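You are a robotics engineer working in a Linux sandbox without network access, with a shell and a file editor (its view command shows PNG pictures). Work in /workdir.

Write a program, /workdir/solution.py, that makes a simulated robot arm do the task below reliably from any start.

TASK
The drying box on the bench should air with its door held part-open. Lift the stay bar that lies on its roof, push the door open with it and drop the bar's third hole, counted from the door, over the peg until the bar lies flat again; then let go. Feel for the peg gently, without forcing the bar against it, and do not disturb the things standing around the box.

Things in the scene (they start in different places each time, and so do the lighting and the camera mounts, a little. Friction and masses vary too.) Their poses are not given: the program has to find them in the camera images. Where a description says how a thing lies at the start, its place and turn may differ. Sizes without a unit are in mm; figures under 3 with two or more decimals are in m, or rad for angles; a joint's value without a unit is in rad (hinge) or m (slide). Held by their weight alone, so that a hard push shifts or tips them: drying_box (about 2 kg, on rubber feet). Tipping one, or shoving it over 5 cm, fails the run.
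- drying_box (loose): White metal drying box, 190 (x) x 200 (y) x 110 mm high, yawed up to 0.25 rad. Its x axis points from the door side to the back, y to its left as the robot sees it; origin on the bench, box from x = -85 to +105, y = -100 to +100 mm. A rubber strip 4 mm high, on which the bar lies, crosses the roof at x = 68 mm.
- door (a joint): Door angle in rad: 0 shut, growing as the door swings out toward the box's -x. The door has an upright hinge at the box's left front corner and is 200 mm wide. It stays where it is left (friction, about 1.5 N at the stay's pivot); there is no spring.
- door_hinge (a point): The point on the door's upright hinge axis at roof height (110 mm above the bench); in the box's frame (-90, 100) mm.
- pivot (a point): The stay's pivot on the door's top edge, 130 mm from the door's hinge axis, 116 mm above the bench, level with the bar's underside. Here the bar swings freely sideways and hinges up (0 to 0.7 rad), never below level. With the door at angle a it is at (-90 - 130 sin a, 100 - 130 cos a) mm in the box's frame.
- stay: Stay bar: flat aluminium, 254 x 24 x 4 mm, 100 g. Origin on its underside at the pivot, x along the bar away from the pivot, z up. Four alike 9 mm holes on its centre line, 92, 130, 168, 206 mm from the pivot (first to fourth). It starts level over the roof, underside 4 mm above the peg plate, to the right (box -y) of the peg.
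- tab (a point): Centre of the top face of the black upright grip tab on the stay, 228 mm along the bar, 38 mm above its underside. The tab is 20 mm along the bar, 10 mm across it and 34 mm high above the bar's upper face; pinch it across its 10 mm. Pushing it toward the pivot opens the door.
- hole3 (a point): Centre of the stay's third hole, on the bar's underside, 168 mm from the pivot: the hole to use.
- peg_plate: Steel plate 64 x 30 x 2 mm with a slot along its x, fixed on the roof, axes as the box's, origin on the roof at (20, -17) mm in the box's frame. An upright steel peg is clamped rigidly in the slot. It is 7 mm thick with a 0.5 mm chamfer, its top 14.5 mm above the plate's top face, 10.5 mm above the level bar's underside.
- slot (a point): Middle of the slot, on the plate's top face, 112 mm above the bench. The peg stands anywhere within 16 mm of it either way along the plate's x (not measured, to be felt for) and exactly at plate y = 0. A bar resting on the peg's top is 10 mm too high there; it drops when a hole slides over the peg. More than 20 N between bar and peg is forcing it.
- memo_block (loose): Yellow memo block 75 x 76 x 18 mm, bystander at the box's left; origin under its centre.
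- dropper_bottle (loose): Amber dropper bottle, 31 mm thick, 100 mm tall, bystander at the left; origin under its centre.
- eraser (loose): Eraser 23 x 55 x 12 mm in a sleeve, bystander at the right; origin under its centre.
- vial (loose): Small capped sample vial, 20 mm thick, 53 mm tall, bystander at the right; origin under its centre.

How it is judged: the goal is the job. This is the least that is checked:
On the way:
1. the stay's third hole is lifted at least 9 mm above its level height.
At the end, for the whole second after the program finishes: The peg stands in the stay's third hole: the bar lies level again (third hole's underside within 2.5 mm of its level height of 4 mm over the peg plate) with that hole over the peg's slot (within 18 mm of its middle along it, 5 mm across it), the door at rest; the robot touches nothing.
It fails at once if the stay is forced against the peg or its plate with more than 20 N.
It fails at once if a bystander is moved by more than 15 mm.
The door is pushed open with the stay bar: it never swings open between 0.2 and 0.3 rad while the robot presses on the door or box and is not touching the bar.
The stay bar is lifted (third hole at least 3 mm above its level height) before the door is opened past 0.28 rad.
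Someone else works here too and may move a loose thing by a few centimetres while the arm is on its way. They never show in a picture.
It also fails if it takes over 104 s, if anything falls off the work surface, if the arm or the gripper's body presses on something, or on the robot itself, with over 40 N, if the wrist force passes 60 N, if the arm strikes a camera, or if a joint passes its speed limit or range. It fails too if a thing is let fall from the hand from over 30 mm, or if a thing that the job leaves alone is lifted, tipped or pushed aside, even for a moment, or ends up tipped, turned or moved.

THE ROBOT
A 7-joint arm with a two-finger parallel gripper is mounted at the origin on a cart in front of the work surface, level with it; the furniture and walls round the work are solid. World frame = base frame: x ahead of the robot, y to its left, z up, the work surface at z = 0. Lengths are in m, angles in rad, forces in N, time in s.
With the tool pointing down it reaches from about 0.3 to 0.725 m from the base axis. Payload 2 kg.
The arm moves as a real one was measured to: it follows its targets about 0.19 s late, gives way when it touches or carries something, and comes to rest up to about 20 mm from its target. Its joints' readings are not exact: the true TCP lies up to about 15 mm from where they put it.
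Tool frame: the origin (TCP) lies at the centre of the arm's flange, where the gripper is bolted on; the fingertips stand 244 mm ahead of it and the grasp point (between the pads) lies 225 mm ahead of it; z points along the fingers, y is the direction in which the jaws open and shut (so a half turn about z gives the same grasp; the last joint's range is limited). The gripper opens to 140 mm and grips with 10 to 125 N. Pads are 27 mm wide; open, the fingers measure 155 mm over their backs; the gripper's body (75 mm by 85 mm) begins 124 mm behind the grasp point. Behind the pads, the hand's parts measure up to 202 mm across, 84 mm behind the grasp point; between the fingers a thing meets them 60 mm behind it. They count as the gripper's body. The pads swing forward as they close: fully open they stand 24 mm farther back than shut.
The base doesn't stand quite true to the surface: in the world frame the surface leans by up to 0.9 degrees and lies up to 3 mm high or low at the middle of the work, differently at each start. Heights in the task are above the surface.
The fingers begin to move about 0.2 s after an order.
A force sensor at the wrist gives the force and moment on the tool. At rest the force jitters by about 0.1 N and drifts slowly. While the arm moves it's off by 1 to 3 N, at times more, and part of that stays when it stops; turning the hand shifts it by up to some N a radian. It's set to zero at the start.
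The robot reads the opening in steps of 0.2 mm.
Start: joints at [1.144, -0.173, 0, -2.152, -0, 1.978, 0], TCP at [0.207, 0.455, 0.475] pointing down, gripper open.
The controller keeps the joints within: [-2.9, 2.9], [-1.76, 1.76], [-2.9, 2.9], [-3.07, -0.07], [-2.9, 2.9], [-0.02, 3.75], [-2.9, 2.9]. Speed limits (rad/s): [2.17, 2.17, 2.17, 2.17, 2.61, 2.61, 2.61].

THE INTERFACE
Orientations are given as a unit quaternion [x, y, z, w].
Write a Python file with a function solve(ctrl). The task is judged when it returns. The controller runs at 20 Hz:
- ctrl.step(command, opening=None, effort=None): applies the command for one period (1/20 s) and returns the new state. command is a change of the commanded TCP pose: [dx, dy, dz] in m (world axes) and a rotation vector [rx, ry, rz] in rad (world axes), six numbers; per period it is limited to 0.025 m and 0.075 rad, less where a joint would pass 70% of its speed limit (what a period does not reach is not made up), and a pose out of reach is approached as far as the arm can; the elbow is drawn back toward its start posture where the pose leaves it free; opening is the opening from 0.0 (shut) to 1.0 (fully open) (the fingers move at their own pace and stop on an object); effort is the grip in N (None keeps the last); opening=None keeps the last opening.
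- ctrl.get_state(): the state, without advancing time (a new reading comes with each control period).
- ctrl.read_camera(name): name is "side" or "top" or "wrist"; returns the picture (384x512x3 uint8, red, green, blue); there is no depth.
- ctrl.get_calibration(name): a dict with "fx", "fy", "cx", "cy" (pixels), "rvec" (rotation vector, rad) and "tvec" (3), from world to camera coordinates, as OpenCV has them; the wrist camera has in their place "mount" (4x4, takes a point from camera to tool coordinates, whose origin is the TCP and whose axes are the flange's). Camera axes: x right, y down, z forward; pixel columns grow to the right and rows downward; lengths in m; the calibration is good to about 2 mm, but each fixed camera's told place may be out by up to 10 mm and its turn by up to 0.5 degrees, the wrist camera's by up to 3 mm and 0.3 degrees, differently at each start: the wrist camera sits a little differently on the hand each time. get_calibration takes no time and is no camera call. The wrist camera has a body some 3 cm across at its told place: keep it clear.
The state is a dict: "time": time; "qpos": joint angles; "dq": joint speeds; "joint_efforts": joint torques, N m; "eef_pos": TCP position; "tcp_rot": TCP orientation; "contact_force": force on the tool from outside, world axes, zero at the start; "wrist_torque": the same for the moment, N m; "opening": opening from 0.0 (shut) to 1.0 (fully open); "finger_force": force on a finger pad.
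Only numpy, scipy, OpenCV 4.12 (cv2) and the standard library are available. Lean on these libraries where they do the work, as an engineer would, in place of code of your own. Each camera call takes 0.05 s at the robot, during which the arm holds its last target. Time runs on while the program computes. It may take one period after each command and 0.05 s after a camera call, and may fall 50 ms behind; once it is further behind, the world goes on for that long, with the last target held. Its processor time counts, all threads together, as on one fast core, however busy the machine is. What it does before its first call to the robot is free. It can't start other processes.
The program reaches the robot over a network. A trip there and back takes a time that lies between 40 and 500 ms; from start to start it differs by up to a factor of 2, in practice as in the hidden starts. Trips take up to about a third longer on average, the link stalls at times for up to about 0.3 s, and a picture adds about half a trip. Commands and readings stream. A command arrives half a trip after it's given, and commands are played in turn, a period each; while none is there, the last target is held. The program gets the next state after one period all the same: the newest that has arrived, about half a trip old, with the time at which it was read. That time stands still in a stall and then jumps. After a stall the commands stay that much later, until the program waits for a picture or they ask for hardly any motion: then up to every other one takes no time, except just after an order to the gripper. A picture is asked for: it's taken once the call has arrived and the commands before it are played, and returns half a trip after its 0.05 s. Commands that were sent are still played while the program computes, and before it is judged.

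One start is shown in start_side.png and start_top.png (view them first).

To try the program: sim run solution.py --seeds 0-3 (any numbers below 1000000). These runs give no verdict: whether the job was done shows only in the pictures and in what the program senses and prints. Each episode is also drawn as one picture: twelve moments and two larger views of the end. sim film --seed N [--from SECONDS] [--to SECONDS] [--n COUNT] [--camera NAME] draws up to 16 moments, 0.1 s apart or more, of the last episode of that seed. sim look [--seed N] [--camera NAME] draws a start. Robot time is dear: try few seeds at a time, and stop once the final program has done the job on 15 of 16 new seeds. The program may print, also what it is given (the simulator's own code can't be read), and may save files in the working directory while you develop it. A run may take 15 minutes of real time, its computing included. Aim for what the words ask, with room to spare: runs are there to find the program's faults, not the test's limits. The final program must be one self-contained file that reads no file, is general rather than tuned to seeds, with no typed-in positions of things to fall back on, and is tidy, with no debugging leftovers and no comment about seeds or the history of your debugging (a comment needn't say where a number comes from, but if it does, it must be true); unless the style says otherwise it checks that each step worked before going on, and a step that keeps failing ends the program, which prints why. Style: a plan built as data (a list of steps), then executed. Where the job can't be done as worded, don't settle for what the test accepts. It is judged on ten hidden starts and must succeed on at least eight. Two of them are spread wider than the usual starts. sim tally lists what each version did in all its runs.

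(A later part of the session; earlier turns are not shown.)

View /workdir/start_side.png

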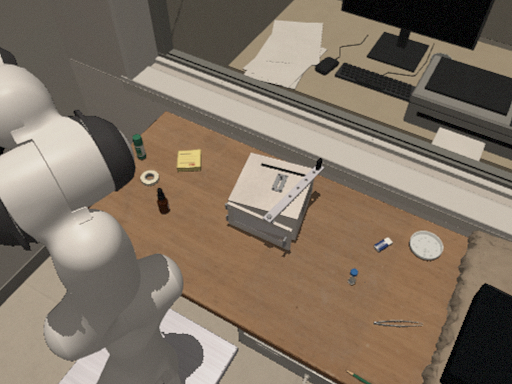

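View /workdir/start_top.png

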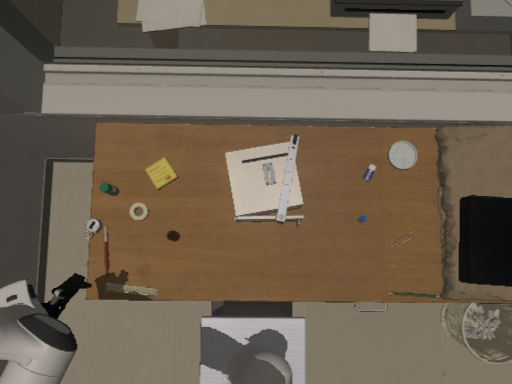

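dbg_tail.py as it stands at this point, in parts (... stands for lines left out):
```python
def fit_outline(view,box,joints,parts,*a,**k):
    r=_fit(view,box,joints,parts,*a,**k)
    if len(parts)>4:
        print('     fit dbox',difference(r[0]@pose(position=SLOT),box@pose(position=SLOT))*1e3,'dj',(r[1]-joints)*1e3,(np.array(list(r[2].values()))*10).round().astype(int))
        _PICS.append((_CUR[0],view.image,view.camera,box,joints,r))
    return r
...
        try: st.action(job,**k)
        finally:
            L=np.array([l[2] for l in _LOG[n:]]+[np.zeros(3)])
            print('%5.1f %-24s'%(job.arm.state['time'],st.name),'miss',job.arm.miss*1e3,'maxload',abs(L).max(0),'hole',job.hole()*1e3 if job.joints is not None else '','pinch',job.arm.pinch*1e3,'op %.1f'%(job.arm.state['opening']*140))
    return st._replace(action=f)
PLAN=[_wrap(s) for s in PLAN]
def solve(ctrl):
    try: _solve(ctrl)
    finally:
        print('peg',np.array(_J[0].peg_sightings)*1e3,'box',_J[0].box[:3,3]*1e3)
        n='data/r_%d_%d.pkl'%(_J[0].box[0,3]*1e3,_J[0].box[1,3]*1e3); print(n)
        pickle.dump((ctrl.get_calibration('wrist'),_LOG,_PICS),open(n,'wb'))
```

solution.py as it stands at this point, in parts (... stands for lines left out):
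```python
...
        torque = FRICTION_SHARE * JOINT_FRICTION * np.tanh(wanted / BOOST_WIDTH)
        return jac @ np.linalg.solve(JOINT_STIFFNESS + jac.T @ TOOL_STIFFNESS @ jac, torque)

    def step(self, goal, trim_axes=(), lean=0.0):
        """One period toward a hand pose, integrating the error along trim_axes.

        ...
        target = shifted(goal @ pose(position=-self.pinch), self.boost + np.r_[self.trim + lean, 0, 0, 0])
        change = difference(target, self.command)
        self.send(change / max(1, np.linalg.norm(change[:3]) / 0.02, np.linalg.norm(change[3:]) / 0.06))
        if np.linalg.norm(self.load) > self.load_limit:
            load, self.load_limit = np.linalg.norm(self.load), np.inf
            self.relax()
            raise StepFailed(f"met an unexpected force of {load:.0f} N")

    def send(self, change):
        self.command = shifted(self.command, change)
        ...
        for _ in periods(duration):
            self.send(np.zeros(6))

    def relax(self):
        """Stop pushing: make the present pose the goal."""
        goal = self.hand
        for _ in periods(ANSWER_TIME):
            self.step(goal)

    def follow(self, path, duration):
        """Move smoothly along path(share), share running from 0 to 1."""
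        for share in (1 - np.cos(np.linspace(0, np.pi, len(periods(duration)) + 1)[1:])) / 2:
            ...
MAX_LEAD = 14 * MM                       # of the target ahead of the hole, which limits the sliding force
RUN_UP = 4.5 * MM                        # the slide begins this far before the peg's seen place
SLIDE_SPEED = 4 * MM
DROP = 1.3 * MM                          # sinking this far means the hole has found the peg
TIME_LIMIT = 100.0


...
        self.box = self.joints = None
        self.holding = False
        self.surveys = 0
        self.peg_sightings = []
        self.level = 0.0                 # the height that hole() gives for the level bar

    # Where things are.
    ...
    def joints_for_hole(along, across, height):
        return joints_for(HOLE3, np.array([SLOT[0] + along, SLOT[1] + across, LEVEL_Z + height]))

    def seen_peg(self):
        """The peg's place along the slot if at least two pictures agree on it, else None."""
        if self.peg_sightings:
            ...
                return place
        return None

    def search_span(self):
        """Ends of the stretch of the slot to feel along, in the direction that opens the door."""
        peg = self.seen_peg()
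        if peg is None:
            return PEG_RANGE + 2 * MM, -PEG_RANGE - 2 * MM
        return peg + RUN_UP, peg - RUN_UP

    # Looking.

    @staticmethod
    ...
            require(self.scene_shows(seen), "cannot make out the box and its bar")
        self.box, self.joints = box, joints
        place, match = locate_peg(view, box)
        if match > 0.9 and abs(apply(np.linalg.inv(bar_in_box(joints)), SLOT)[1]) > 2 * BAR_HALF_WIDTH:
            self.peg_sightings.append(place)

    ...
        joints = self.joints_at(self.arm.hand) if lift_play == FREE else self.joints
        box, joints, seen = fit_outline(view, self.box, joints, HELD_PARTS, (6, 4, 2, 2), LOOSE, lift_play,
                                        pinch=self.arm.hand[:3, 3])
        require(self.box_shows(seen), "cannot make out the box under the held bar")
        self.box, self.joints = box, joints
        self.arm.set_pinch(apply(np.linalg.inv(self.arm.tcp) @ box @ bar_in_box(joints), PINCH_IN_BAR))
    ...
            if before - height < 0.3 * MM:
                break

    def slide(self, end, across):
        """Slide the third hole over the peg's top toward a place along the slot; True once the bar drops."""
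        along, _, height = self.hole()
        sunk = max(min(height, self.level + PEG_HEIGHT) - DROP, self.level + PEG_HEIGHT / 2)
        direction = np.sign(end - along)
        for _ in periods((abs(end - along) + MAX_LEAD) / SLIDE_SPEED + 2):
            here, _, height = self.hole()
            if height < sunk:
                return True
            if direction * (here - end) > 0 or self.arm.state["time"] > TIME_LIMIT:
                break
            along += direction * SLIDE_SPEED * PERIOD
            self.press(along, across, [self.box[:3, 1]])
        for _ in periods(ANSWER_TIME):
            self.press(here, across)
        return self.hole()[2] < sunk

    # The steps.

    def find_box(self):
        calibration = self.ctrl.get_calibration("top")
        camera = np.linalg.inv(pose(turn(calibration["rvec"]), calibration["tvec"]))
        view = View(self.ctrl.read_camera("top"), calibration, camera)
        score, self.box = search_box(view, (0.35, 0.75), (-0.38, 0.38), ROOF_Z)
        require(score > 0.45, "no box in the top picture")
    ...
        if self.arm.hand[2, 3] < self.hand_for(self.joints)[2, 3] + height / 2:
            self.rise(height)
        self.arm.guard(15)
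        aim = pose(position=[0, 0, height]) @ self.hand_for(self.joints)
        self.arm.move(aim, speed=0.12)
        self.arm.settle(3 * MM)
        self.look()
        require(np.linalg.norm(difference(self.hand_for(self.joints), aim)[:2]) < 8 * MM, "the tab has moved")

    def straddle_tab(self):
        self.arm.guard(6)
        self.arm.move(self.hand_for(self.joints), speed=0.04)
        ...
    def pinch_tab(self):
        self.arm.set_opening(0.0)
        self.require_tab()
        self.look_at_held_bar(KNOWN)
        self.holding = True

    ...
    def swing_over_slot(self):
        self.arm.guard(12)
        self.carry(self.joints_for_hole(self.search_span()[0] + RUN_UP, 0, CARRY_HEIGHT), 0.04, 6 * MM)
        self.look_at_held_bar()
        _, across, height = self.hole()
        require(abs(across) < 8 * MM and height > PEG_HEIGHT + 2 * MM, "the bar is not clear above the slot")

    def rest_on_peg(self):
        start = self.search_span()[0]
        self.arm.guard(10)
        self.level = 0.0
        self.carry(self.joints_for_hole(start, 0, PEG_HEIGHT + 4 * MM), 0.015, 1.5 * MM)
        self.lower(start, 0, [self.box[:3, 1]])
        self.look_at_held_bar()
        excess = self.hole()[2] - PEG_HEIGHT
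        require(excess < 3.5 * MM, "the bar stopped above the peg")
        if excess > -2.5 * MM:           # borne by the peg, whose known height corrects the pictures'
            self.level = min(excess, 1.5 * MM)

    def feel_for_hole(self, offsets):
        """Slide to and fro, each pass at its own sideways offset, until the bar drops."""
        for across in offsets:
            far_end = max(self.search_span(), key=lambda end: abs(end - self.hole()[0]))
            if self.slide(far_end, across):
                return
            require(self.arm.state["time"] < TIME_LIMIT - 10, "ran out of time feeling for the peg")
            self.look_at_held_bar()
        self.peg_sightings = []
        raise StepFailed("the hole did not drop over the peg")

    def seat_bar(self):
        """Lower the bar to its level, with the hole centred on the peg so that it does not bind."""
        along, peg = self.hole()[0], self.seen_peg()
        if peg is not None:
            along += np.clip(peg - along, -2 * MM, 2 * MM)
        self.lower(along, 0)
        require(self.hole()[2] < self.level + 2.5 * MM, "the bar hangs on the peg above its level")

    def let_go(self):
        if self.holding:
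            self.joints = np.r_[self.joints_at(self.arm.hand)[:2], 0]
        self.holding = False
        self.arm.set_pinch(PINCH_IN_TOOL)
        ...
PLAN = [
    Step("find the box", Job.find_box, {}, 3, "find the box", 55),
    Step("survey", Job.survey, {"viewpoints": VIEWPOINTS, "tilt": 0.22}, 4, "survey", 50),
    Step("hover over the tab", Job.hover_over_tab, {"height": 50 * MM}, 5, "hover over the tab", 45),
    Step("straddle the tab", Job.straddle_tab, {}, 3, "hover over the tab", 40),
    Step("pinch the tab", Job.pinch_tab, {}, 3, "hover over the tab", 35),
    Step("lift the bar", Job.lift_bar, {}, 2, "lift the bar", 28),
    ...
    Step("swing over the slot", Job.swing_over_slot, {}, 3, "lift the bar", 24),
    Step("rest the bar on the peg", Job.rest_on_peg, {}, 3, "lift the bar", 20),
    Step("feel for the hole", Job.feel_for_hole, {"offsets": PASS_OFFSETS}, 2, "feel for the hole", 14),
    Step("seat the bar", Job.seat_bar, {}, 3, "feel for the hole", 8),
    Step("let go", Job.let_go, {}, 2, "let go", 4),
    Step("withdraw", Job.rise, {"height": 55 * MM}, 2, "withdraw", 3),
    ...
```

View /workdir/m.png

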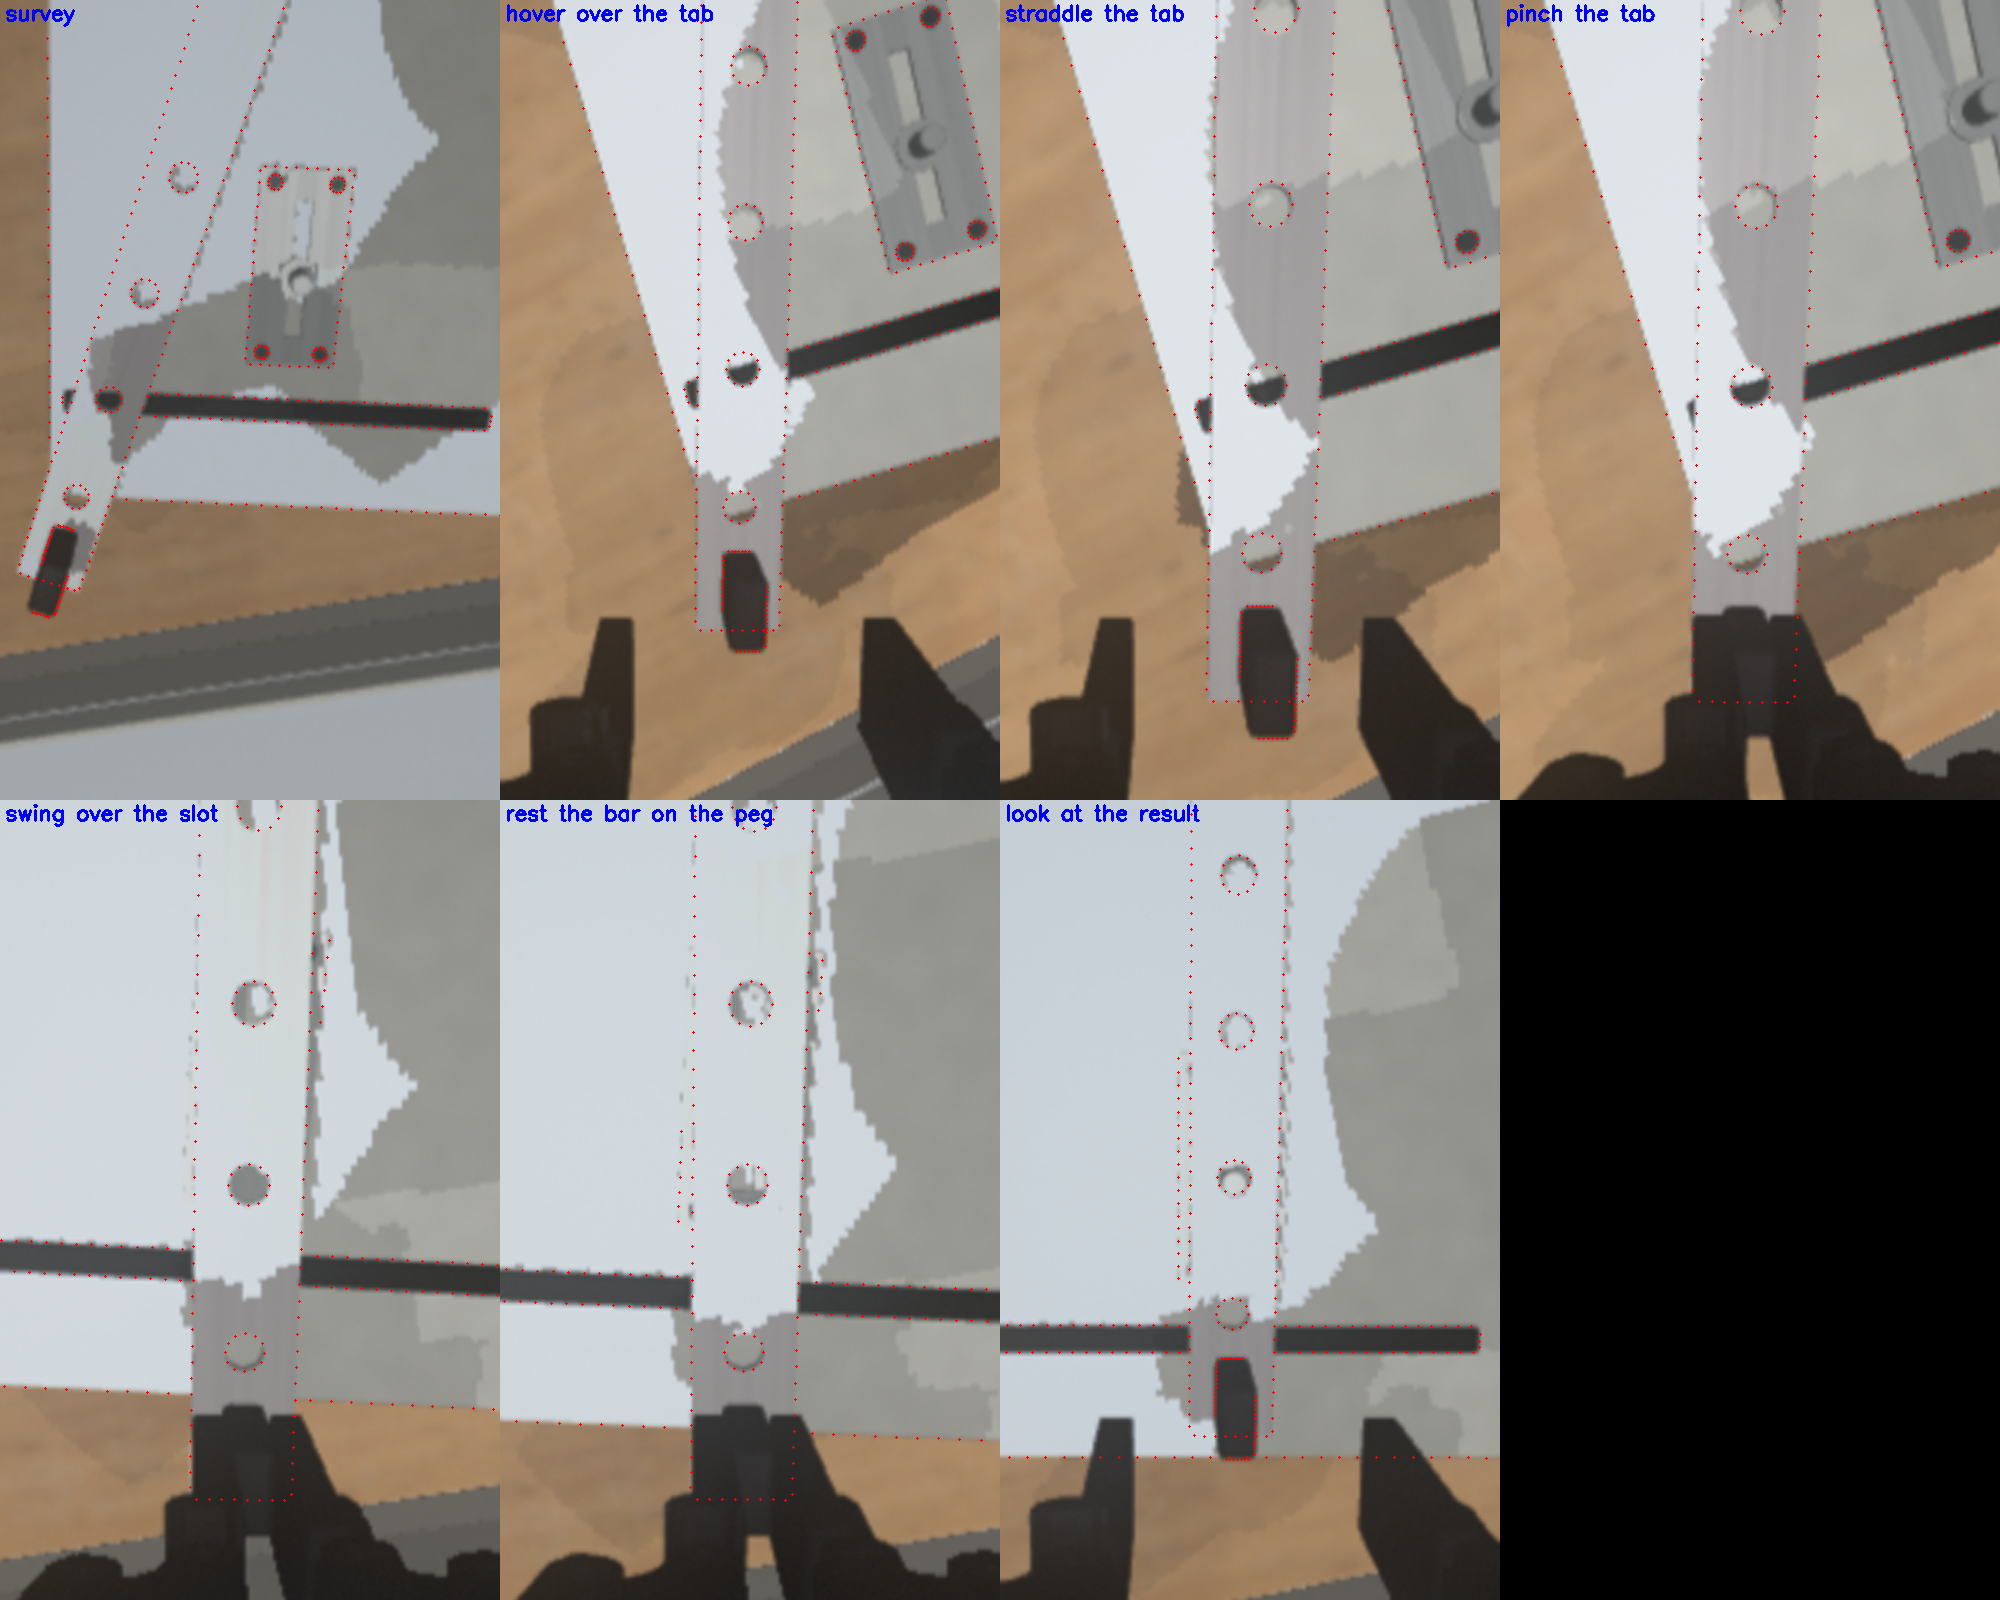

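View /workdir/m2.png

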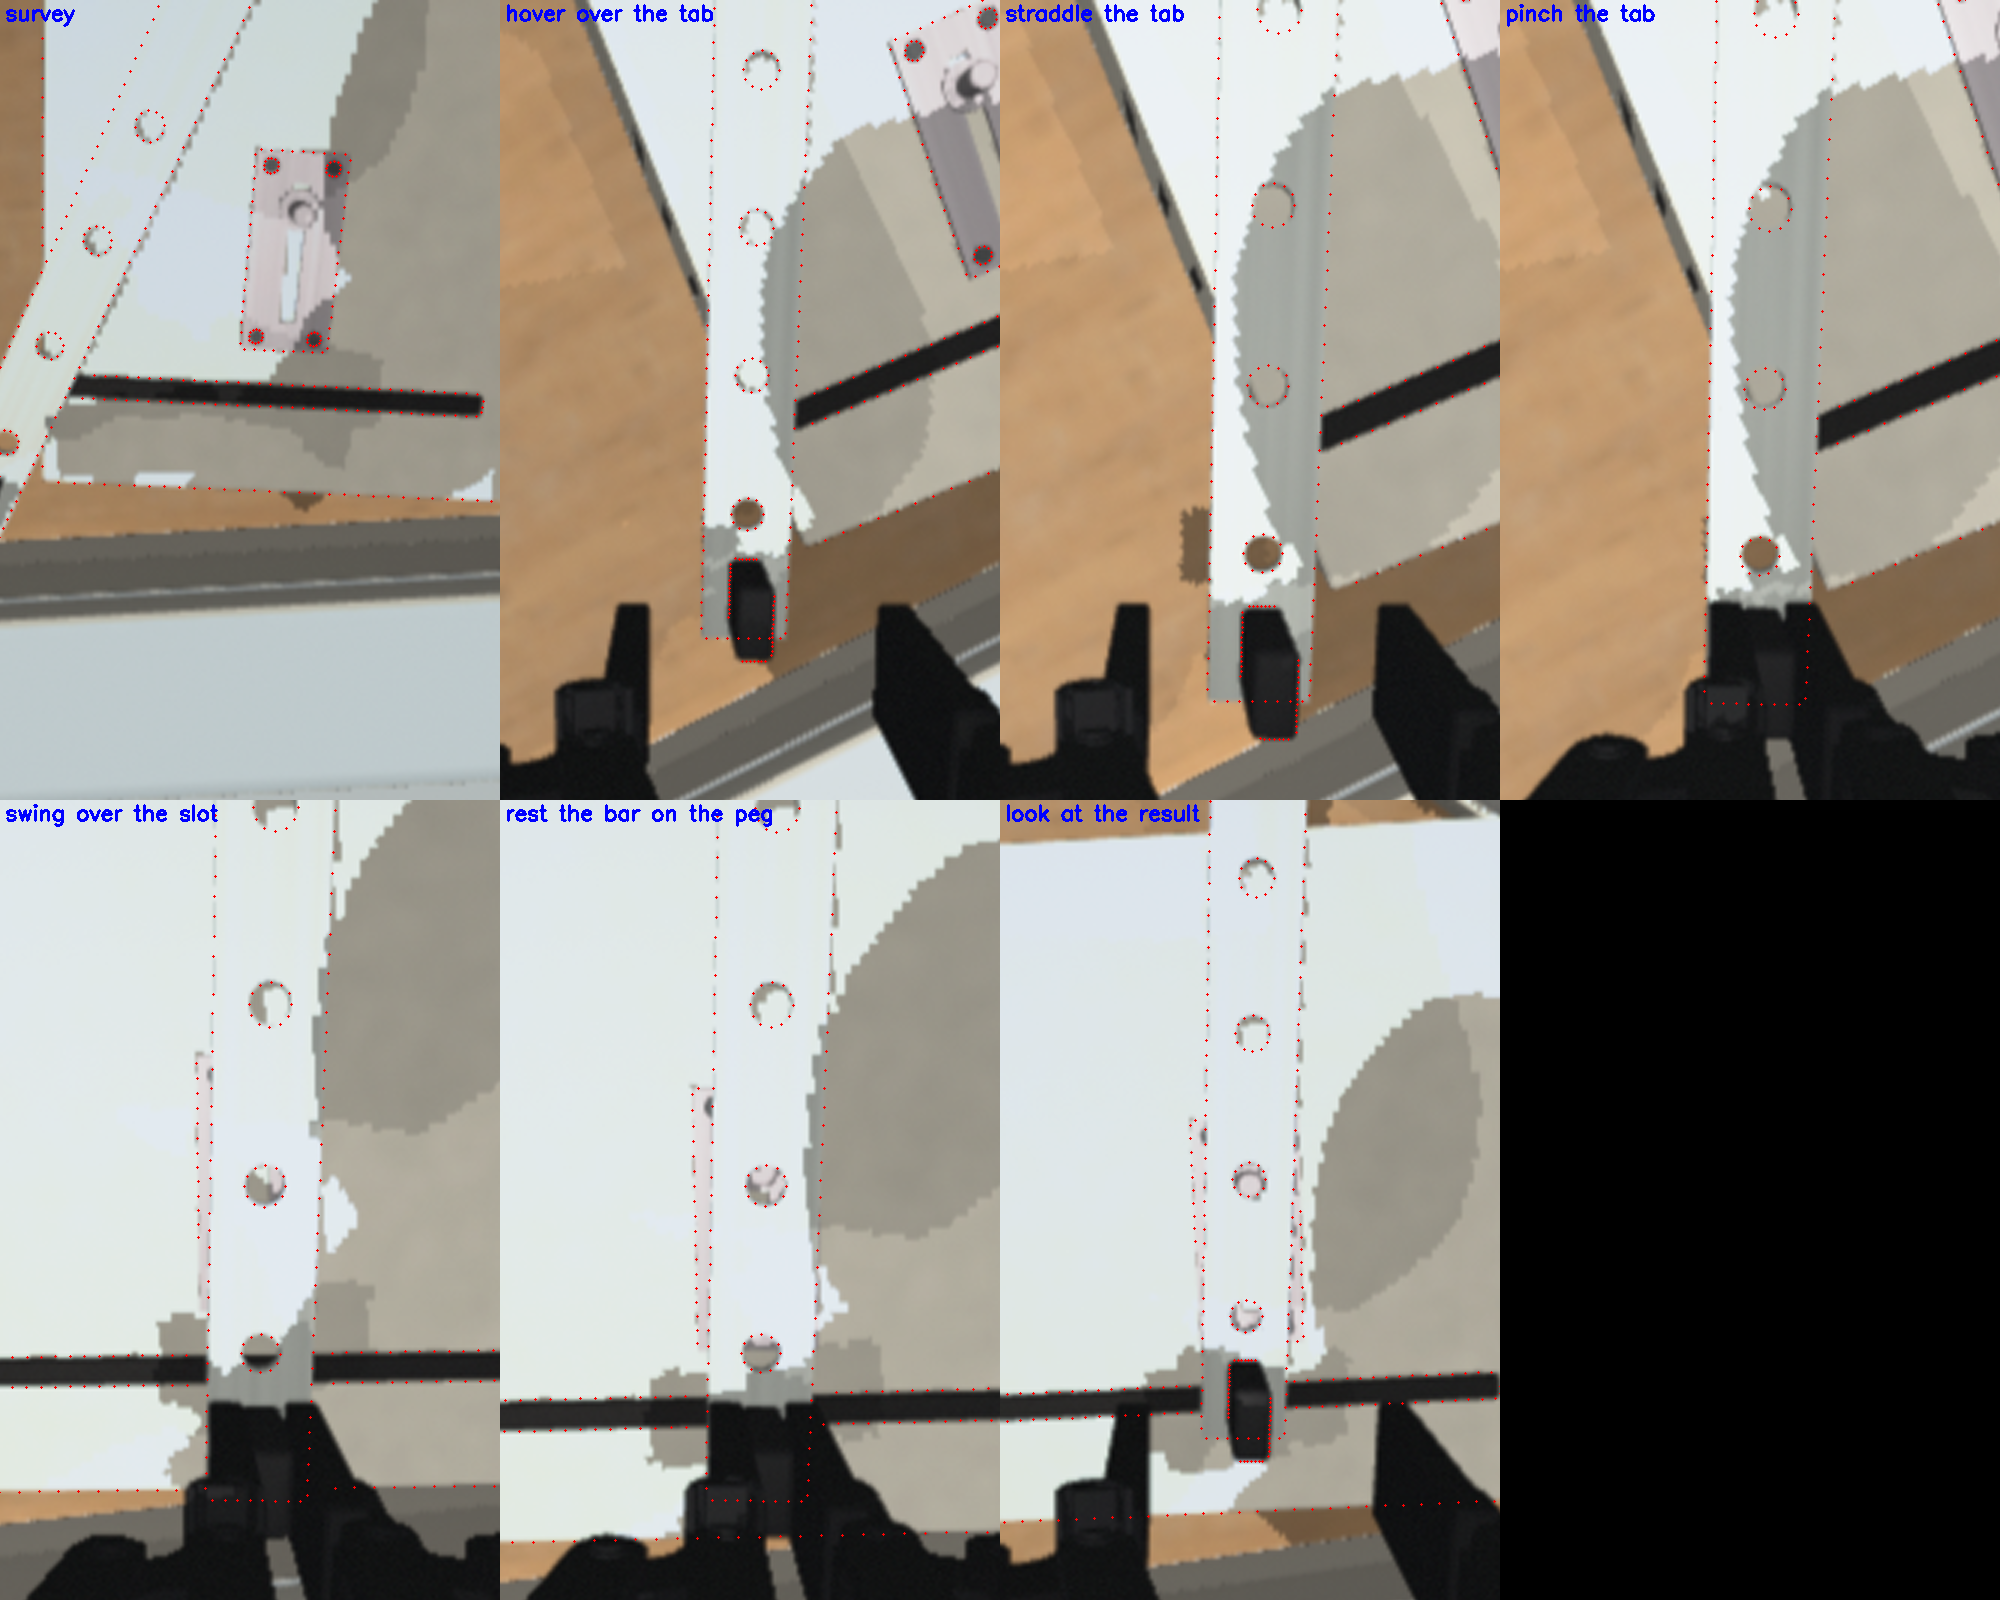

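```bash
cd /workdir; python3 - <<'E'
s=open('solution.py').read()
def rep(a,b):
    global s
    assert a in s,a
    s=s.replace(a,b)
def between(a,b,new):
    global s
    i=s.index(a); s=s[:i]+new+s[s.index(b,i):]
rep('''        if np.linalg.norm(self.load) > self.load_limit:
            load, self.load_limit = np.linalg.norm(self.load), np.inf
            self.relax()
            raise StepFailed(f"met an unexpected force of {load:.0f} N")
''','''
    def step(self, goal, trim_axes=(), lean=0.0):
        """As servo(), but stops pushing and fails if the force passes the guard's limit."""
        self.servo(goal, trim_axes, lean)
        load = np.linalg.norm(self.load)
        if load > self.load_limit:
            here = self.hand
            for _ in periods(ANSWER_TIME):
                self.servo(here)
            raise StepFailed(f"met an unexpected force of {load:.0f} N")
''')
s=s.replace("    def step(self, goal, trim_axes=(), lean=0.0):","    def servo(self, goal, trim_axes=(), lean=0.0):",1)
between("    def relax(self)","    def follow","")
rep("        self.peg_sightings = []\n        self.level","        self.peg, self.peg_match = None, PEG_MATCH    # the best sighting: place along the slot, and match\n        self.level")
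rep("TIME_LIMIT = 100.0","PEG_MATCH = 0.96                         # a poorer sighting of the peg may be a shadow\nTIME_LIMIT = 100.0")
between("    def seen_peg","    # Looking.",'''    def search_span(self):
        """Ends of the stretch of the slot to feel along, in the direction that opens the door."""
        if self.peg is None:
            return PEG_RANGE + MM, -PEG_RANGE - MM
        return self.peg + RUN_UP, self.peg - RUN_UP

''')
between("        if match > 0.9 and","        require(self.box_shows(seen), \"cannot make out the box under",'''        if match > self.peg_match and abs(apply(np.linalg.inv(bar_in_box(joints)), SLOT)[1]) > 2 * BAR_HALF_WIDTH:
            self.peg, self.peg_match = place, match

    def look_at_held_bar(self):
        """Update the box's pose and the bar's place in the hand from a wrist picture."""
        view = self.arm.wrist_view()
        joints, lift_play = (self.joints_at(self.arm.hand), FREE) if self.holding else (self.joints, KNOWN)
        box, joints, seen = fit_outline(view, self.box, joints, HELD_PARTS, (7, 4, 2, 2), LOOSE, lift_play,
                                        pinch=self.arm.hand[:3, 3])
''')
rep("self.look_at_held_bar(KNOWN)","self.look_at_held_bar()")
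between("    def slide(self","    # The steps.",'''    def slide(self, end, across):
        """Slide the third hole over the peg's top toward a place along the slot; True once the bar drops."""
        along, _, top = self.hole()
        here, direction = along, np.sign(end - along)
        braking = len(periods(ANSWER_TIME))
        for _ in periods((abs(end - along) + MAX_LEAD) / SLIDE_SPEED + 3):
            before = here
            here, _, height = self.hole()
            top = max(height, top - PEG_SLOPE * abs(here - before))
            if height < top - DROP or height < PEG_HEIGHT / 2:
                if abs(top - PEG_HEIGHT) < 2 * MM:    # the peg's known height corrects the pictures'
                    self.level = top - PEG_HEIGHT
                return True
            if direction * (here - end) < 0 and self.arm.state["time"] < TIME_LIMIT:
                along += direction * SLIDE_SPEED * PERIOD
            elif braking:
                along, braking = end, braking - 1
            else:
                break
            self.press(along, across, [self.box[:3, 1]])
        return False

''')
rep("DROP = 1.3 * MM ","PEG_SLOPE = 0.08                         # the most that the bar sinks per distance slid on the peg's top\nDROP = 1.3 * MM ")
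between("        aim = pose(position=[0, 0, height])","    def straddle_tab",'''        self.arm.move(pose(position=[0, 0, height]) @ self.hand_for(self.joints), speed=0.12)
        self.arm.settle(3 * MM)
        self.look()

    def check_aim(self):
        off = np.linalg.norm(difference(self.hand_for(self.joints), self.arm.hand)[:2])
        require(off < 10 * MM, f"the tab lies {off / MM:.0f} mm from where it was expected")

''')
between("    def rest_on_peg","    def let_go",'''    def rest_on_peg(self):
        start = self.search_span()[0]
        self.arm.guard(10)
        self.level = 0.0
        self.carry(self.joints_for_hole(start, 0, PEG_HEIGHT + 5 * MM), 0.015, 1.5 * MM)
        self.lower(start, 0, [self.box[:3, 1]])
        self.look_at_held_bar()
        require(self.hole()[2] < PEG_HEIGHT + 5.5 * MM, "the bar stopped above the peg")

    def feel_for_hole(self, offsets):
        """Slide to and fro, each pass at its own sideways offset, until the bar drops."""
        for across in offsets:
            far_end = max(self.search_span(), key=lambda end: abs(end - self.hole()[0]))
            if self.slide(far_end, across):
                return
            require(self.arm.state["time"] < TIME_LIMIT - 10, "ran out of time feeling for the peg")
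            self.look_at_held_bar()
        self.peg = None                  # distrust the sighting: another try feels along the whole slot
        raise StepFailed("the hole did not drop over the peg")

    def check_which_hole(self):
        if abs(self.hole()[0]) > PEG_RANGE + 3.5 * MM:
            self.peg = None
            raise StepFailed("a neighbouring hole has caught the peg")

    def seat_bar(self):
        """Lower the bar to its level, with the hole centred on the peg so that it does not bind."""
        along = self.hole()[0]
        if self.peg is not None:
            along += np.clip(self.peg - along, -2 * MM, 2 * MM)
        self.lower(along, 0)
        require(self.hole()[2] < self.level + 2.5 * MM, "the bar hangs on the peg above its level")

''')
rep('''5, "hover over the tab", 45),
''','''3, "survey", 45),
    Step("check the aim", Job.check_aim, {}, 4, "hover over the tab", 40),
''')
rep('''    Step("seat the bar"''','''    Step("check which hole", Job.check_which_hole, {}, 2, "lift the bar", 8),
    Step("seat the bar"''')
open('solution.py','w').write(s)
d=open('dbg_tail.py').read()
d=d.replace("np.array(_J[0].peg_sightings)*1e3","_J[0].peg,_J[0].peg_match")
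d=d.replace("            print('%5.1f","            if not st.name.startswith(('check','find','let','with')): print('%5.1f").replace(",'op %.1f'%(job.arm.state['opening']*140)","")
d=d.replace("        print('     fit","        if _CUR[0][:4] in ('surv','hove','rest','look','feel'): print('     fit")
open('dbg_tail.py','w').write(d)
E
cat solution.py dbg_tail.py > dbg.py; sim run dbg.py --seeds 6,24,11,1,14,23 | cut -c1-150
```

```text
seed 6: ran (40.03 s, 0.33 s of it while the program computed)
  peaks (forces smoothed over 0.04 s; joint_speed as a share of its limit): {'wrist_N': 2.15, 'joint_speed': 0.17}
  printed:
         fit dbox [-0.1  0.   0.4 -4.1 -2.6 -1. ] dj [ 3.6 -2.4  0. ] [10 10 10  9  9  8 10]
      5.4 survey                   miss [-1.1  2.2  3.9] maxload [1.2 1.8 0.9] hole [ 27.9 -76.1   0. ] pinch [  0.   0. 231.]
         fit dbox [-0.4 -1.2 -2.5 -8.8 -0.   1.4] dj [-0.9 -0.2  0. ] [10 10 10  7  8  9 10]
     10.0 hover over the tab       miss [-1.   0.2 -0.2] maxload [0.5 0.9 0.5] hole [ 28.  -76.1   0. ] pinch [  0.   0. 231.]
     15.4 straddle the tab         miss [-0.1  0.   0.1] maxload [0.5 0.3 0.8] hole [ 28.  -76.2   0. ] pinch [  0.   0. 231.]
     17.0 pinch the tab            miss [-0.4 -0.4 -0. ] maxload [0.2 0.4 0.5] hole [ 27.9 -76.7   0. ] pinch [ -0.6   0.1 230.9]
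     19.2 lift the bar             miss [0.1 1.5 1.1] maxload [1.4 0.9 0.9] hole [ 26.5 -77.2  22.2] pinch [ -0.6   0.1 230.9]
     20.9 push the door open       miss [-4.7  3.4 -1.3] maxload [2.  1.  0.9] hole [ 16.9 -77.   23.9] pinch [ -0.6   0.1 230.9]
     25.4 swing over the slot      miss [-0.9  0.7 -0.2] maxload [1.4 1.6 0.4] hole [25.5 -1.7 21.3] pinch [ -0.8   0.2 230.9]
         fit dbox [ 0.1 -0.5 -0.7  0.7 -0.6  0.3] dj [1.3 2.7 3.2] [10 10  0 10 10 10]
     32.7 rest the bar on the peg  miss [ 1.9 -0.1  1. ] maxload [2.  0.4 1.4] hole [16.5  0.6 -0.2] pinch [ -0.9  -0.  230.8]
     32.7 feel for the hole        miss [ 1.9 -0.1  1. ] maxload [0. 0. 0.] hole [16.5  0.6 -0.2] pinch [ -0.9  -0.  230.8]
     34.8 seat the bar             miss [-0.2 -0.3  0.1] maxload [2.  0.5 1.3] hole [15.7  0.2 -0.1] pinch [ -0.9  -0.  230.8]
         fit dbox [ 0.5 -1.3  0.2 -1.  -1.8 -1.9] dj [-1.2  0.2  5.8] [10 10  0 10 10 10 10]
     38.5 look at the result       miss [4.7 0.6 0.6] maxload [0.3 0.3 0.2] hole [15.9  0.2  1. ] pinch [  0.   0. 231.]
    third hole 15.9 mm along the slot, 0.2 across, 1.0 up
    Done after 38.5 s
    peg 0.015599999999999802 0.9904479609935779 box [543.7  68.4  11.8]
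    data/r_543_68.pkl
seed 24: ran (73.63 s, 0.53 s of it while the program computed)
  peaks (forces smoothed over 0.04 s; joint_speed as a share of its limit): {'wrist_N': 7.06, 'joint_speed': 0.19}; upsets: ['drying_box was moved 35 
  printed:
         fit dbox [-0.   0.  -0.1 -1.  -4.7 -0.5] dj [10.1  8.3  0. ] [10 10 10  7  8  8  8]
      6.1 survey                   miss [-1.6  1.8  4.5] maxload [1.2 1.3 0.6] hole [ 32.5 -67.    0. ] pinch [  0.   0. 231.]
         fit dbox [-1.4  0.  -1.6 -7.8 -2.7  2.8] dj [-2.1  0.5  0. ] [10 10 10  3  9 10 10]
     11.2 hover over the tab       miss [-0.8  0.7 -0.9] maxload [1.  0.5 0.8] hole [ 32.8 -67.    0. ] pinch [  0.   0. 231.]
     16.4 straddle the tab         miss [-0.6 -0.5  0.2] maxload [0.6 0.3 0.3] hole [ 33.  -67.1   0. ] pinch [  0.   0. 231.]
     18.0 pinch the tab            miss [-1.  -1.6  0.2] maxload [0.6 0.7 0.1] hole [ 32.2 -68.5  -0. ] pinch [ -0.5   2.7 230.6]
     20.2 lift the bar             miss [-0.4  1.1  1.5] maxload [1.3 0.4 0.7] hole [ 30.9 -68.7  21.8] pinch [ -0.5   2.7 230.6]
     22.9 push the door open       miss [-5.1  2.5 -1.1] maxload [2.  1.1 0.9] hole [-12.6 -55.3  23.8] pinch [ -0.5   2.7 230.6]
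     26.7 swing over the slot      miss [-4.5  2.2 -1.3] maxload [0.7 0.6 0.9] hole [-4.4 -2.4 22.7] pinch [ -0.5   3.4 230.6]
         fit dbox [-0.2 -0.4 -0.3  0.6 -2.5 -0.6] dj [-2.2  4.6  1.2] [10 10  0 10 10 10]
     33.8 rest the bar on the peg  miss [ 2.3 -0.4 -1.6] maxload [3.  1.4 3.3] hole [-15.1   1.2  10.2] pinch [ -0.6   3.  230.5]
         fit dbox [-0.1  0.1 -0.  -0.  -1.4  0.3] dj [-1.5 -0.2  0. ] [10  9  0 10 10 10]
         fit dbox [-0.   0.1 -0.   0.3 -0.6 -0.5] dj [-0.5 -0.3  0.2] [10 10  0 10 10  9]
         fit dbox [ 0.  -0.1  0.1  0.  -0.3  0.4] dj [ 0.6 -0.4 -0.2] [10 10  2 10 10 10]
         fit dbox [-0.   0.1 -0.1 -0.   0.1 -0.3] dj [-0.1 -0.2  0.5] [10 10  0  9 10 10]
     60.2 feel for the hole        miss [-0.9  0.4 -1.7] maxload [5.9 1.6 5.5] hole [-11.2  -2.1  10.4] pinch [ -0.8   3.1 230.3]
    60.2 s: 'feel for the hole' failed: the hole did not drop over the peg
     65.6 feel for the hole        miss [ 1.8 -0.5 -0.6] maxload [5.8 1.2 5. ] hole [0.7 0.6 9.2] pinch [ -0.8   3.1 230.3]
     68.4 seat the bar             miss [-0.4 -1.6  0.3] maxload [2.2 1.2 1. ] hole [ 1.1  1.2 -0.1] pinch [ -0.8   3.1 230.3]
         fit dbox [ 0.1 -1.6  0.4 -1.8 -1.2 -2.4] dj [ 0.2 -3.2  5.5] [10 10  0  9  9 10 10]
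     72.1 look at the result       miss [ 4.4 -2.9  1.1] maxload [0.1 0.1 0.3] hole [1.  0.6 0.9] pinch [  0.   0. 231.]
    third hole 1.0 mm along the slot, 0.6 across, 0.9 up
    Done after 72.1 s
    peg None 0.982212510702731 box [ 528.3 -114.3    6.4]
    data/r_528_-114.pkl
seed 11: ran (42.14 s, 0.43 s of it while the program computed)
  peaks (forces smoothed over 0.04 s; joint_speed as a share of its limit): {'wrist_N': 4.94, 'joint_speed': 0.18}
  printed:
         fit dbox [-0.1  0.   0.1 -3.1 -7.  -1. ] dj [-18.1  -0.8   0. ] [10 10 10  8 10  6  8]
      5.2 survey                   miss [-1.   2.4  3.9] maxload [1.2 0.9 0.6] hole [   5.4 -104.3    0. ] pinch [  0.   0. 231.]
         fit dbox [-1.3 -3.5 -3.7 -5.9 -2.2  1.8] dj [ 1.8 -0.   0. ] [10 10 10  6 10  9 10]
      9.8 hover over the tab       miss [-0.5 -0.2  0.7] maxload [0.8 0.9 0.6] hole [   5.1 -104.3    0. ] pinch [  0.   0. 231.]
     13.6 straddle the tab         miss [ 1.2 -0.8 -0.3] maxload [0.5 0.4 0.4] hole [   5.1 -104.4    0. ] pinch [  0.   0. 231.]
     15.1 pinch the tab            miss [ 1.  -1.1 -0.4] maxload [0.8 0.5 0.1] hole [   4.9 -104.6    0. ] pinch [  0.2  -0.3 231.1]
     17.5 lift the bar             miss [ 0.4  1.  -0.9] maxload [1.2 1.  0.8] hole [   3.7 -104.6   23.7] pinch [  0.2  -0.3 231.1]
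     19.8 push the door open       miss [-1.9  3.7 -2.3] maxload [1.3 0.8 1. ] hole [-28.  -95.7  24.6] pinch [  0.2  -0.3 231.1]
     24.8 swing over the slot      miss [-1.3  0.9 -0.8] maxload [1.2 0.9 0.5] hole [-0.4 -3.1 21. ] pinch [  0.4  -0.5 231.1]
         fit dbox [-0.2 -0.4 -0.6  1.1 -0.9 -0.5] dj [-1.9  3.1  2.7] [10 10  0  9 10  8]
     31.3 rest the bar on the peg  miss [ 2.2 -0.4 -1.5] maxload [2.5 1.4 3.2] hole [-8.9  0.5 10.4] pinch [  0.3  -0.5 231. ]
     34.2 feel for the hole        miss [-1.  -0.2 -0.7] maxload [2.6 0.5 3.6] hole [-12.1   0.2   8.6] pinch [  0.3  -0.5 231. ]
     37.0 seat the bar             miss [1.4 0.1 0.7] maxload [2.9 0.5 1.5] hole [-12.8  -0.1  -0.7] pinch [  0.3  -0.5 231. ]
         fit dbox [ 0.3 -1.5 -0.  -1.1 -1.6 -2.8] dj [-1.4  1.3 -2.1] [10 10  0 10  9  9 10]
     40.6 look at the result       miss [4.7 1.1 0.8] maxload [0.3 0.2 0.2] hole [-12.7   0.1  -0.4] pinch [  0.   0. 231.]
    third hole -12.7 mm along the slot, 0.1 across, -0.4 up
    Done after 40.6 s
    peg -0.011400000000000035 0.9915051526623745 box [584.4  68.5   4.8]
    data/r_584_68.pkl
seed 1: ran (48.88 s, 0.48 s of it while the program computed)
  peaks (forces smoothed over 0.04 s; joint_speed as a share of its limit): {'wrist_N': 5.03, 'joint_speed': 0.22}
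  printed:
         fit dbox [-0.1  0.1  0.  -2.5 -3.9 -1.5] dj [-2.7  1.1 -0. ] [10 10  9 10  9  9 10]
      5.5 survey                   miss [-2.4  0.3  4.5] maxload [2.1 1.  0.8] hole [ 37.  -64.7  -0. ] pinch [  0.   0. 231.]
         fit dbox [-1.  -1.3 -3.2 -9.4  0.2  0.7] dj [-1.4 -1.5  0. ] [10 10 10 10  9  7 10]
     10.8 hover over the tab       miss [-0.5  0.5 -1.2] maxload [0.5 0.6 0.9] hole [ 37.1 -65.    0. ] pinch [  0.   0. 231.]
     16.4 straddle the tab         miss [-1.  -0.7  0.5] maxload [0.4 0.5 0.5] hole [ 37.  -64.9   0. ] pinch [  0.   0. 231.]
     18.5 pinch the tab            miss [-1.2 -2.1  0.4] maxload [0.2 0.5 0.2] hole [ 36.8 -66.2  -0. ] pinch [ -1.    2.6 230.5]
     21.4 lift the bar             miss [-1.3  1.3  2.4] maxload [1.8 0.5 1.3] hole [ 36.  -66.7  21.2] pinch [ -1.    2.6 230.5]
     23.9 push the door open       miss [-5.6  1.  -1.3] maxload [2.5 0.3 0.4] hole [ -0.6 -57.9  24. ] pinch [ -1.    2.6 230.5]
     28.4 swing over the slot      miss [ 0.2 -0.4  0.5] maxload [2.  0.9 0.9] hole [ 1.3 -0.6 20.7] pinch [ -1.2   3.1 230.6]
         fit dbox [-0.3 -0.4 -0.4  0.7 -2.2  0.1] dj [-2.5  3.2  1.2] [10 10  0 10  9  8]
     35.7 rest the bar on the peg  miss [ 2.3 -0.  -1.6] maxload [2.1 1.  2.9] hole [-3.7  1.  10.9] pinch [ -1.4   2.9 230.6]
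     39.7 feel for the hole        miss [-0.8 -0.  -0.5] maxload [3.2 1.7 3.3] hole [-6.7 -0.2  9.3] pinch [ -1.4   2.9 230.6]
     43.1 seat the bar             miss [ 1.6 -0.1  0. ] maxload [5.  1.9 1.2] hole [-7.6  0.6  0.3] pinch [ -1.4   2.9 230.6]
         fit dbox [ 0.5 -1.4  0.1 -2.9 -1.9 -2.2] dj [-2.2 -0.5 -1.6] [10 10  0 10  9  7 10]
     47.1 look at the result       miss [ 3.9  1.4 -0.7] maxload [0.3 0.2 0.5] hole [-7.3  0.3 -0.3] pinch [  0.   0. 231.]
    third hole -7.3 mm along the slot, 0.3 across, -0.3 up
    Done after 47.1 s
    peg -0.006000000000000068 0.9909870331169879 box [562.5 151.5   7.9]
    data/r_562_151.pkl
seed 14: ran (43.43 s, 0.57 s of it while the program computed)
  peaks (forces smoothed over 0.04 s; joint_speed as a share of its limit): {'wrist_N': 2.4, 'joint_speed': 0.24}
  printed:
         fit dbox [-0.2  0.1  0.4 -6.  -4.7 -2.2] dj [4.4 2.  0. ] [10 10  9 10  9  7 10]
      6.8 survey                   miss [-3.2 -3.7  5.1] maxload [0.9 1.  0.6] hole [ 32.  -70.6   0. ] pinch [  0.   0. 231.]
         fit dbox [  0.3  -0.4  -2.2 -11.3  -2.4  -0.6] dj [1.1 0.1 0. ] [10 10 10 10  9 10 10]
     11.7 hover over the tab       miss [-0.5 -0.9 -0.2] maxload [0.8 0.9 0.5] hole [ 31.8 -70.6   0. ] pinch [  0.   0. 231.]
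     16.8 straddle the tab         miss [-0.7 -0.5  0.2] maxload [0.3 0.5 0.5] hole [ 31.9 -70.7   0. ] pinch [  0.   0. 231.]
     18.4 pinch the tab            miss [-0.8 -1.   0.2] maxload [0.2 0.3 0.2] hole [ 31.9 -70.9  -0. ] pinch [ -0.7   0.1 230.6]
     20.6 lift the bar             miss [-0.6  1.5  1.5] maxload [1.4 0.8 0.9] hole [ 30.6 -71.4  21.8] pinch [ -0.7   0.1 230.6]
     22.7 push the door open       miss [-5.4  0.1 -1. ] maxload [2.5 0.7 0.8] hole [  7.9 -66.2  23.7] pinch [ -0.7   0.1 230.6]
     26.9 swing over the slot      miss [-4.2  0.6 -0.8] maxload [0.7 0.8 0.5] hole [17.4 -2.2 21.5] pinch [ -0.6   0.4 230.7]
         fit dbox [-0.  -0.2 -0.7  0.9 -3.9  0.8] dj [1.  2.9 1.5] [10 10  0 10  9 10]
     36.1 rest the bar on the peg  miss [1.8 0.1 1.7] maxload [1.6 1.  1. ] hole [ 5.4  0.9 -1. ] pinch [ -1.   -0.1 230.8]
     36.1 feel for the hole        miss [1.8 0.1 1.7] maxload [0. 0. 0.] hole [ 5.4  0.9 -1. ] pinch [ -1.   -0.1 230.8]
     38.2 seat the bar             miss [0.1 0.  0.9] maxload [1.5 0.7 1.4] hole [ 4.2  0.  -0.6] pinch [ -1.   -0.1 230.8]
         fit dbox [ 0.2 -1.3  0.4 -2.6 -3.3 -2.6] dj [-4.1 -0.7 -1.4] [10 10  0 10 10 10 10]
     41.9 look at the result       miss [4.  1.5 1.4] maxload [0.2 0.8 0.2] hole [ 4.7 -0.3 -0.2] pinch [  0.   0. 231.]
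    third hole 4.7 mm along the slot, -0.3 across, -0.2 up
    Done after 41.9 s
    peg 0.004399999999999869 0.9951663063901519 box [595.6   2.5   9.4]
    data/r_595_2.pkl
seed 23: ran (44.97 s, 0.52 s of it while the program computed)
  peaks (forces smoothed over 0.04 s; joint_speed as a share of its limit): {'wrist_N': 1.97, 'joint_speed': 0.18}; upsets: ['drying_box was moved 27 
  printed:
         fit dbox [-0.2  0.   0.3 -4.5 -6.6 -1.3] dj [-2.6 -4.1  0. ] [ 9 10 10  9 10  6  8]
      5.6 survey                   miss [-1.9  1.9  4.2] maxload [1.2 2.4 0.7] hole [ 11.3 -98.3   0. ] pinch [  0.   0. 231.]
         fit dbox [-0.6 -2.4 -3.  -5.4 -1.3  1.6] dj [ 1.  -0.1  0. ] [10 10 10  8 10  7 10]
     10.9 hover over the tab       miss [-0.2 -0.  -1.1] maxload [1.2 0.7 0.8] hole [ 11.1 -98.3   0. ] pinch [  0.   0. 231.]
     16.7 straddle the tab         miss [-0.9 -0.2  0.5] maxload [0.4 0.4 0.5] hole [ 10.9 -98.3   0. ] pinch [  0.   0. 231.]
     18.5 pinch the tab            miss [-1.2 -0.5  0.4] maxload [0.3 0.3 0.3] hole [ 11.5 -98.8   0. ] pinch [ -1.    0.5 230.7]
     20.6 lift the bar             miss [-0.1  0.9  1.4] maxload [1.6 0.7 0.7] hole [ 10.3 -98.5  22. ] pinch [ -1.    0.5 230.7]
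     23.2 push the door open       miss [-4.2  3.7 -0.8] maxload [2.4 1.6 0.4] hole [ -5.7 -95.7  23.5] pinch [ -1.    0.5 230.7]
     28.4 swing over the slot      miss [ 0.9 -0.6  1.5] maxload [0.8 1.5 0.8] hole [12.3 -1.2 19.6] pinch [ -1.7   0.3 230.7]
         fit dbox [-0.1 -0.6 -0.7 -0.6 -2.9 -0.1] dj [1.2 2.  2.5] [10 10  0  9 10 10]
     37.2 rest the bar on the peg  miss [ 1.8 -0.8  0.4] maxload [1.2 1.4 1.5] hole [5.5 0.9 0.1] pinch [ -2.    0.4 230.7]
     37.2 feel for the hole        miss [ 1.8 -0.8  0.4] maxload [0. 0. 0.] hole [5.5 0.9 0.1] pinch [ -2.    0.4 230.7]
     39.4 seat the bar             miss [ 0.3 -0.5 -0.3] maxload [1.5 0.9 1.5] hole [4.5 0.4 0.2] pinch [ -2.    0.4 230.7]
         fit dbox [ 0.5 -1.2  0.2 -1.5 -2.5 -2.4] dj [-2.6  0.3  2.7] [10 10  0 10 10 10 10]
     43.4 look at the result       miss [ 4.8  0.7 -0.3] maxload [0.5 0.6 0.3] hole [4.8 0.3 0.4] pinch [  0.   0. 231.]
    third hole 4.8 mm along the slot, 0.3 across, 0.4 up
    Done after 43.4 s
    peg 0.004799999999999867 0.9955430718939788 box [595.5  83.   12.9]
    data/r_595_83.pkl
seed 1 drawn, picture: /workdir/pics/film_15_1.png
seed 6 drawn, picture: /workdir/pics/film_15_6.png
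seed 11 drawn, picture: /workdir/pics/film_15_11.png
seed 14 drawn, picture: /workdir/pics/film_15_14.png
seed 23 drawn, picture: /workdir/pics/film_15_23.png
seed 24 drawn, picture: /workdir/pics/film_15_24.png
6 run
```

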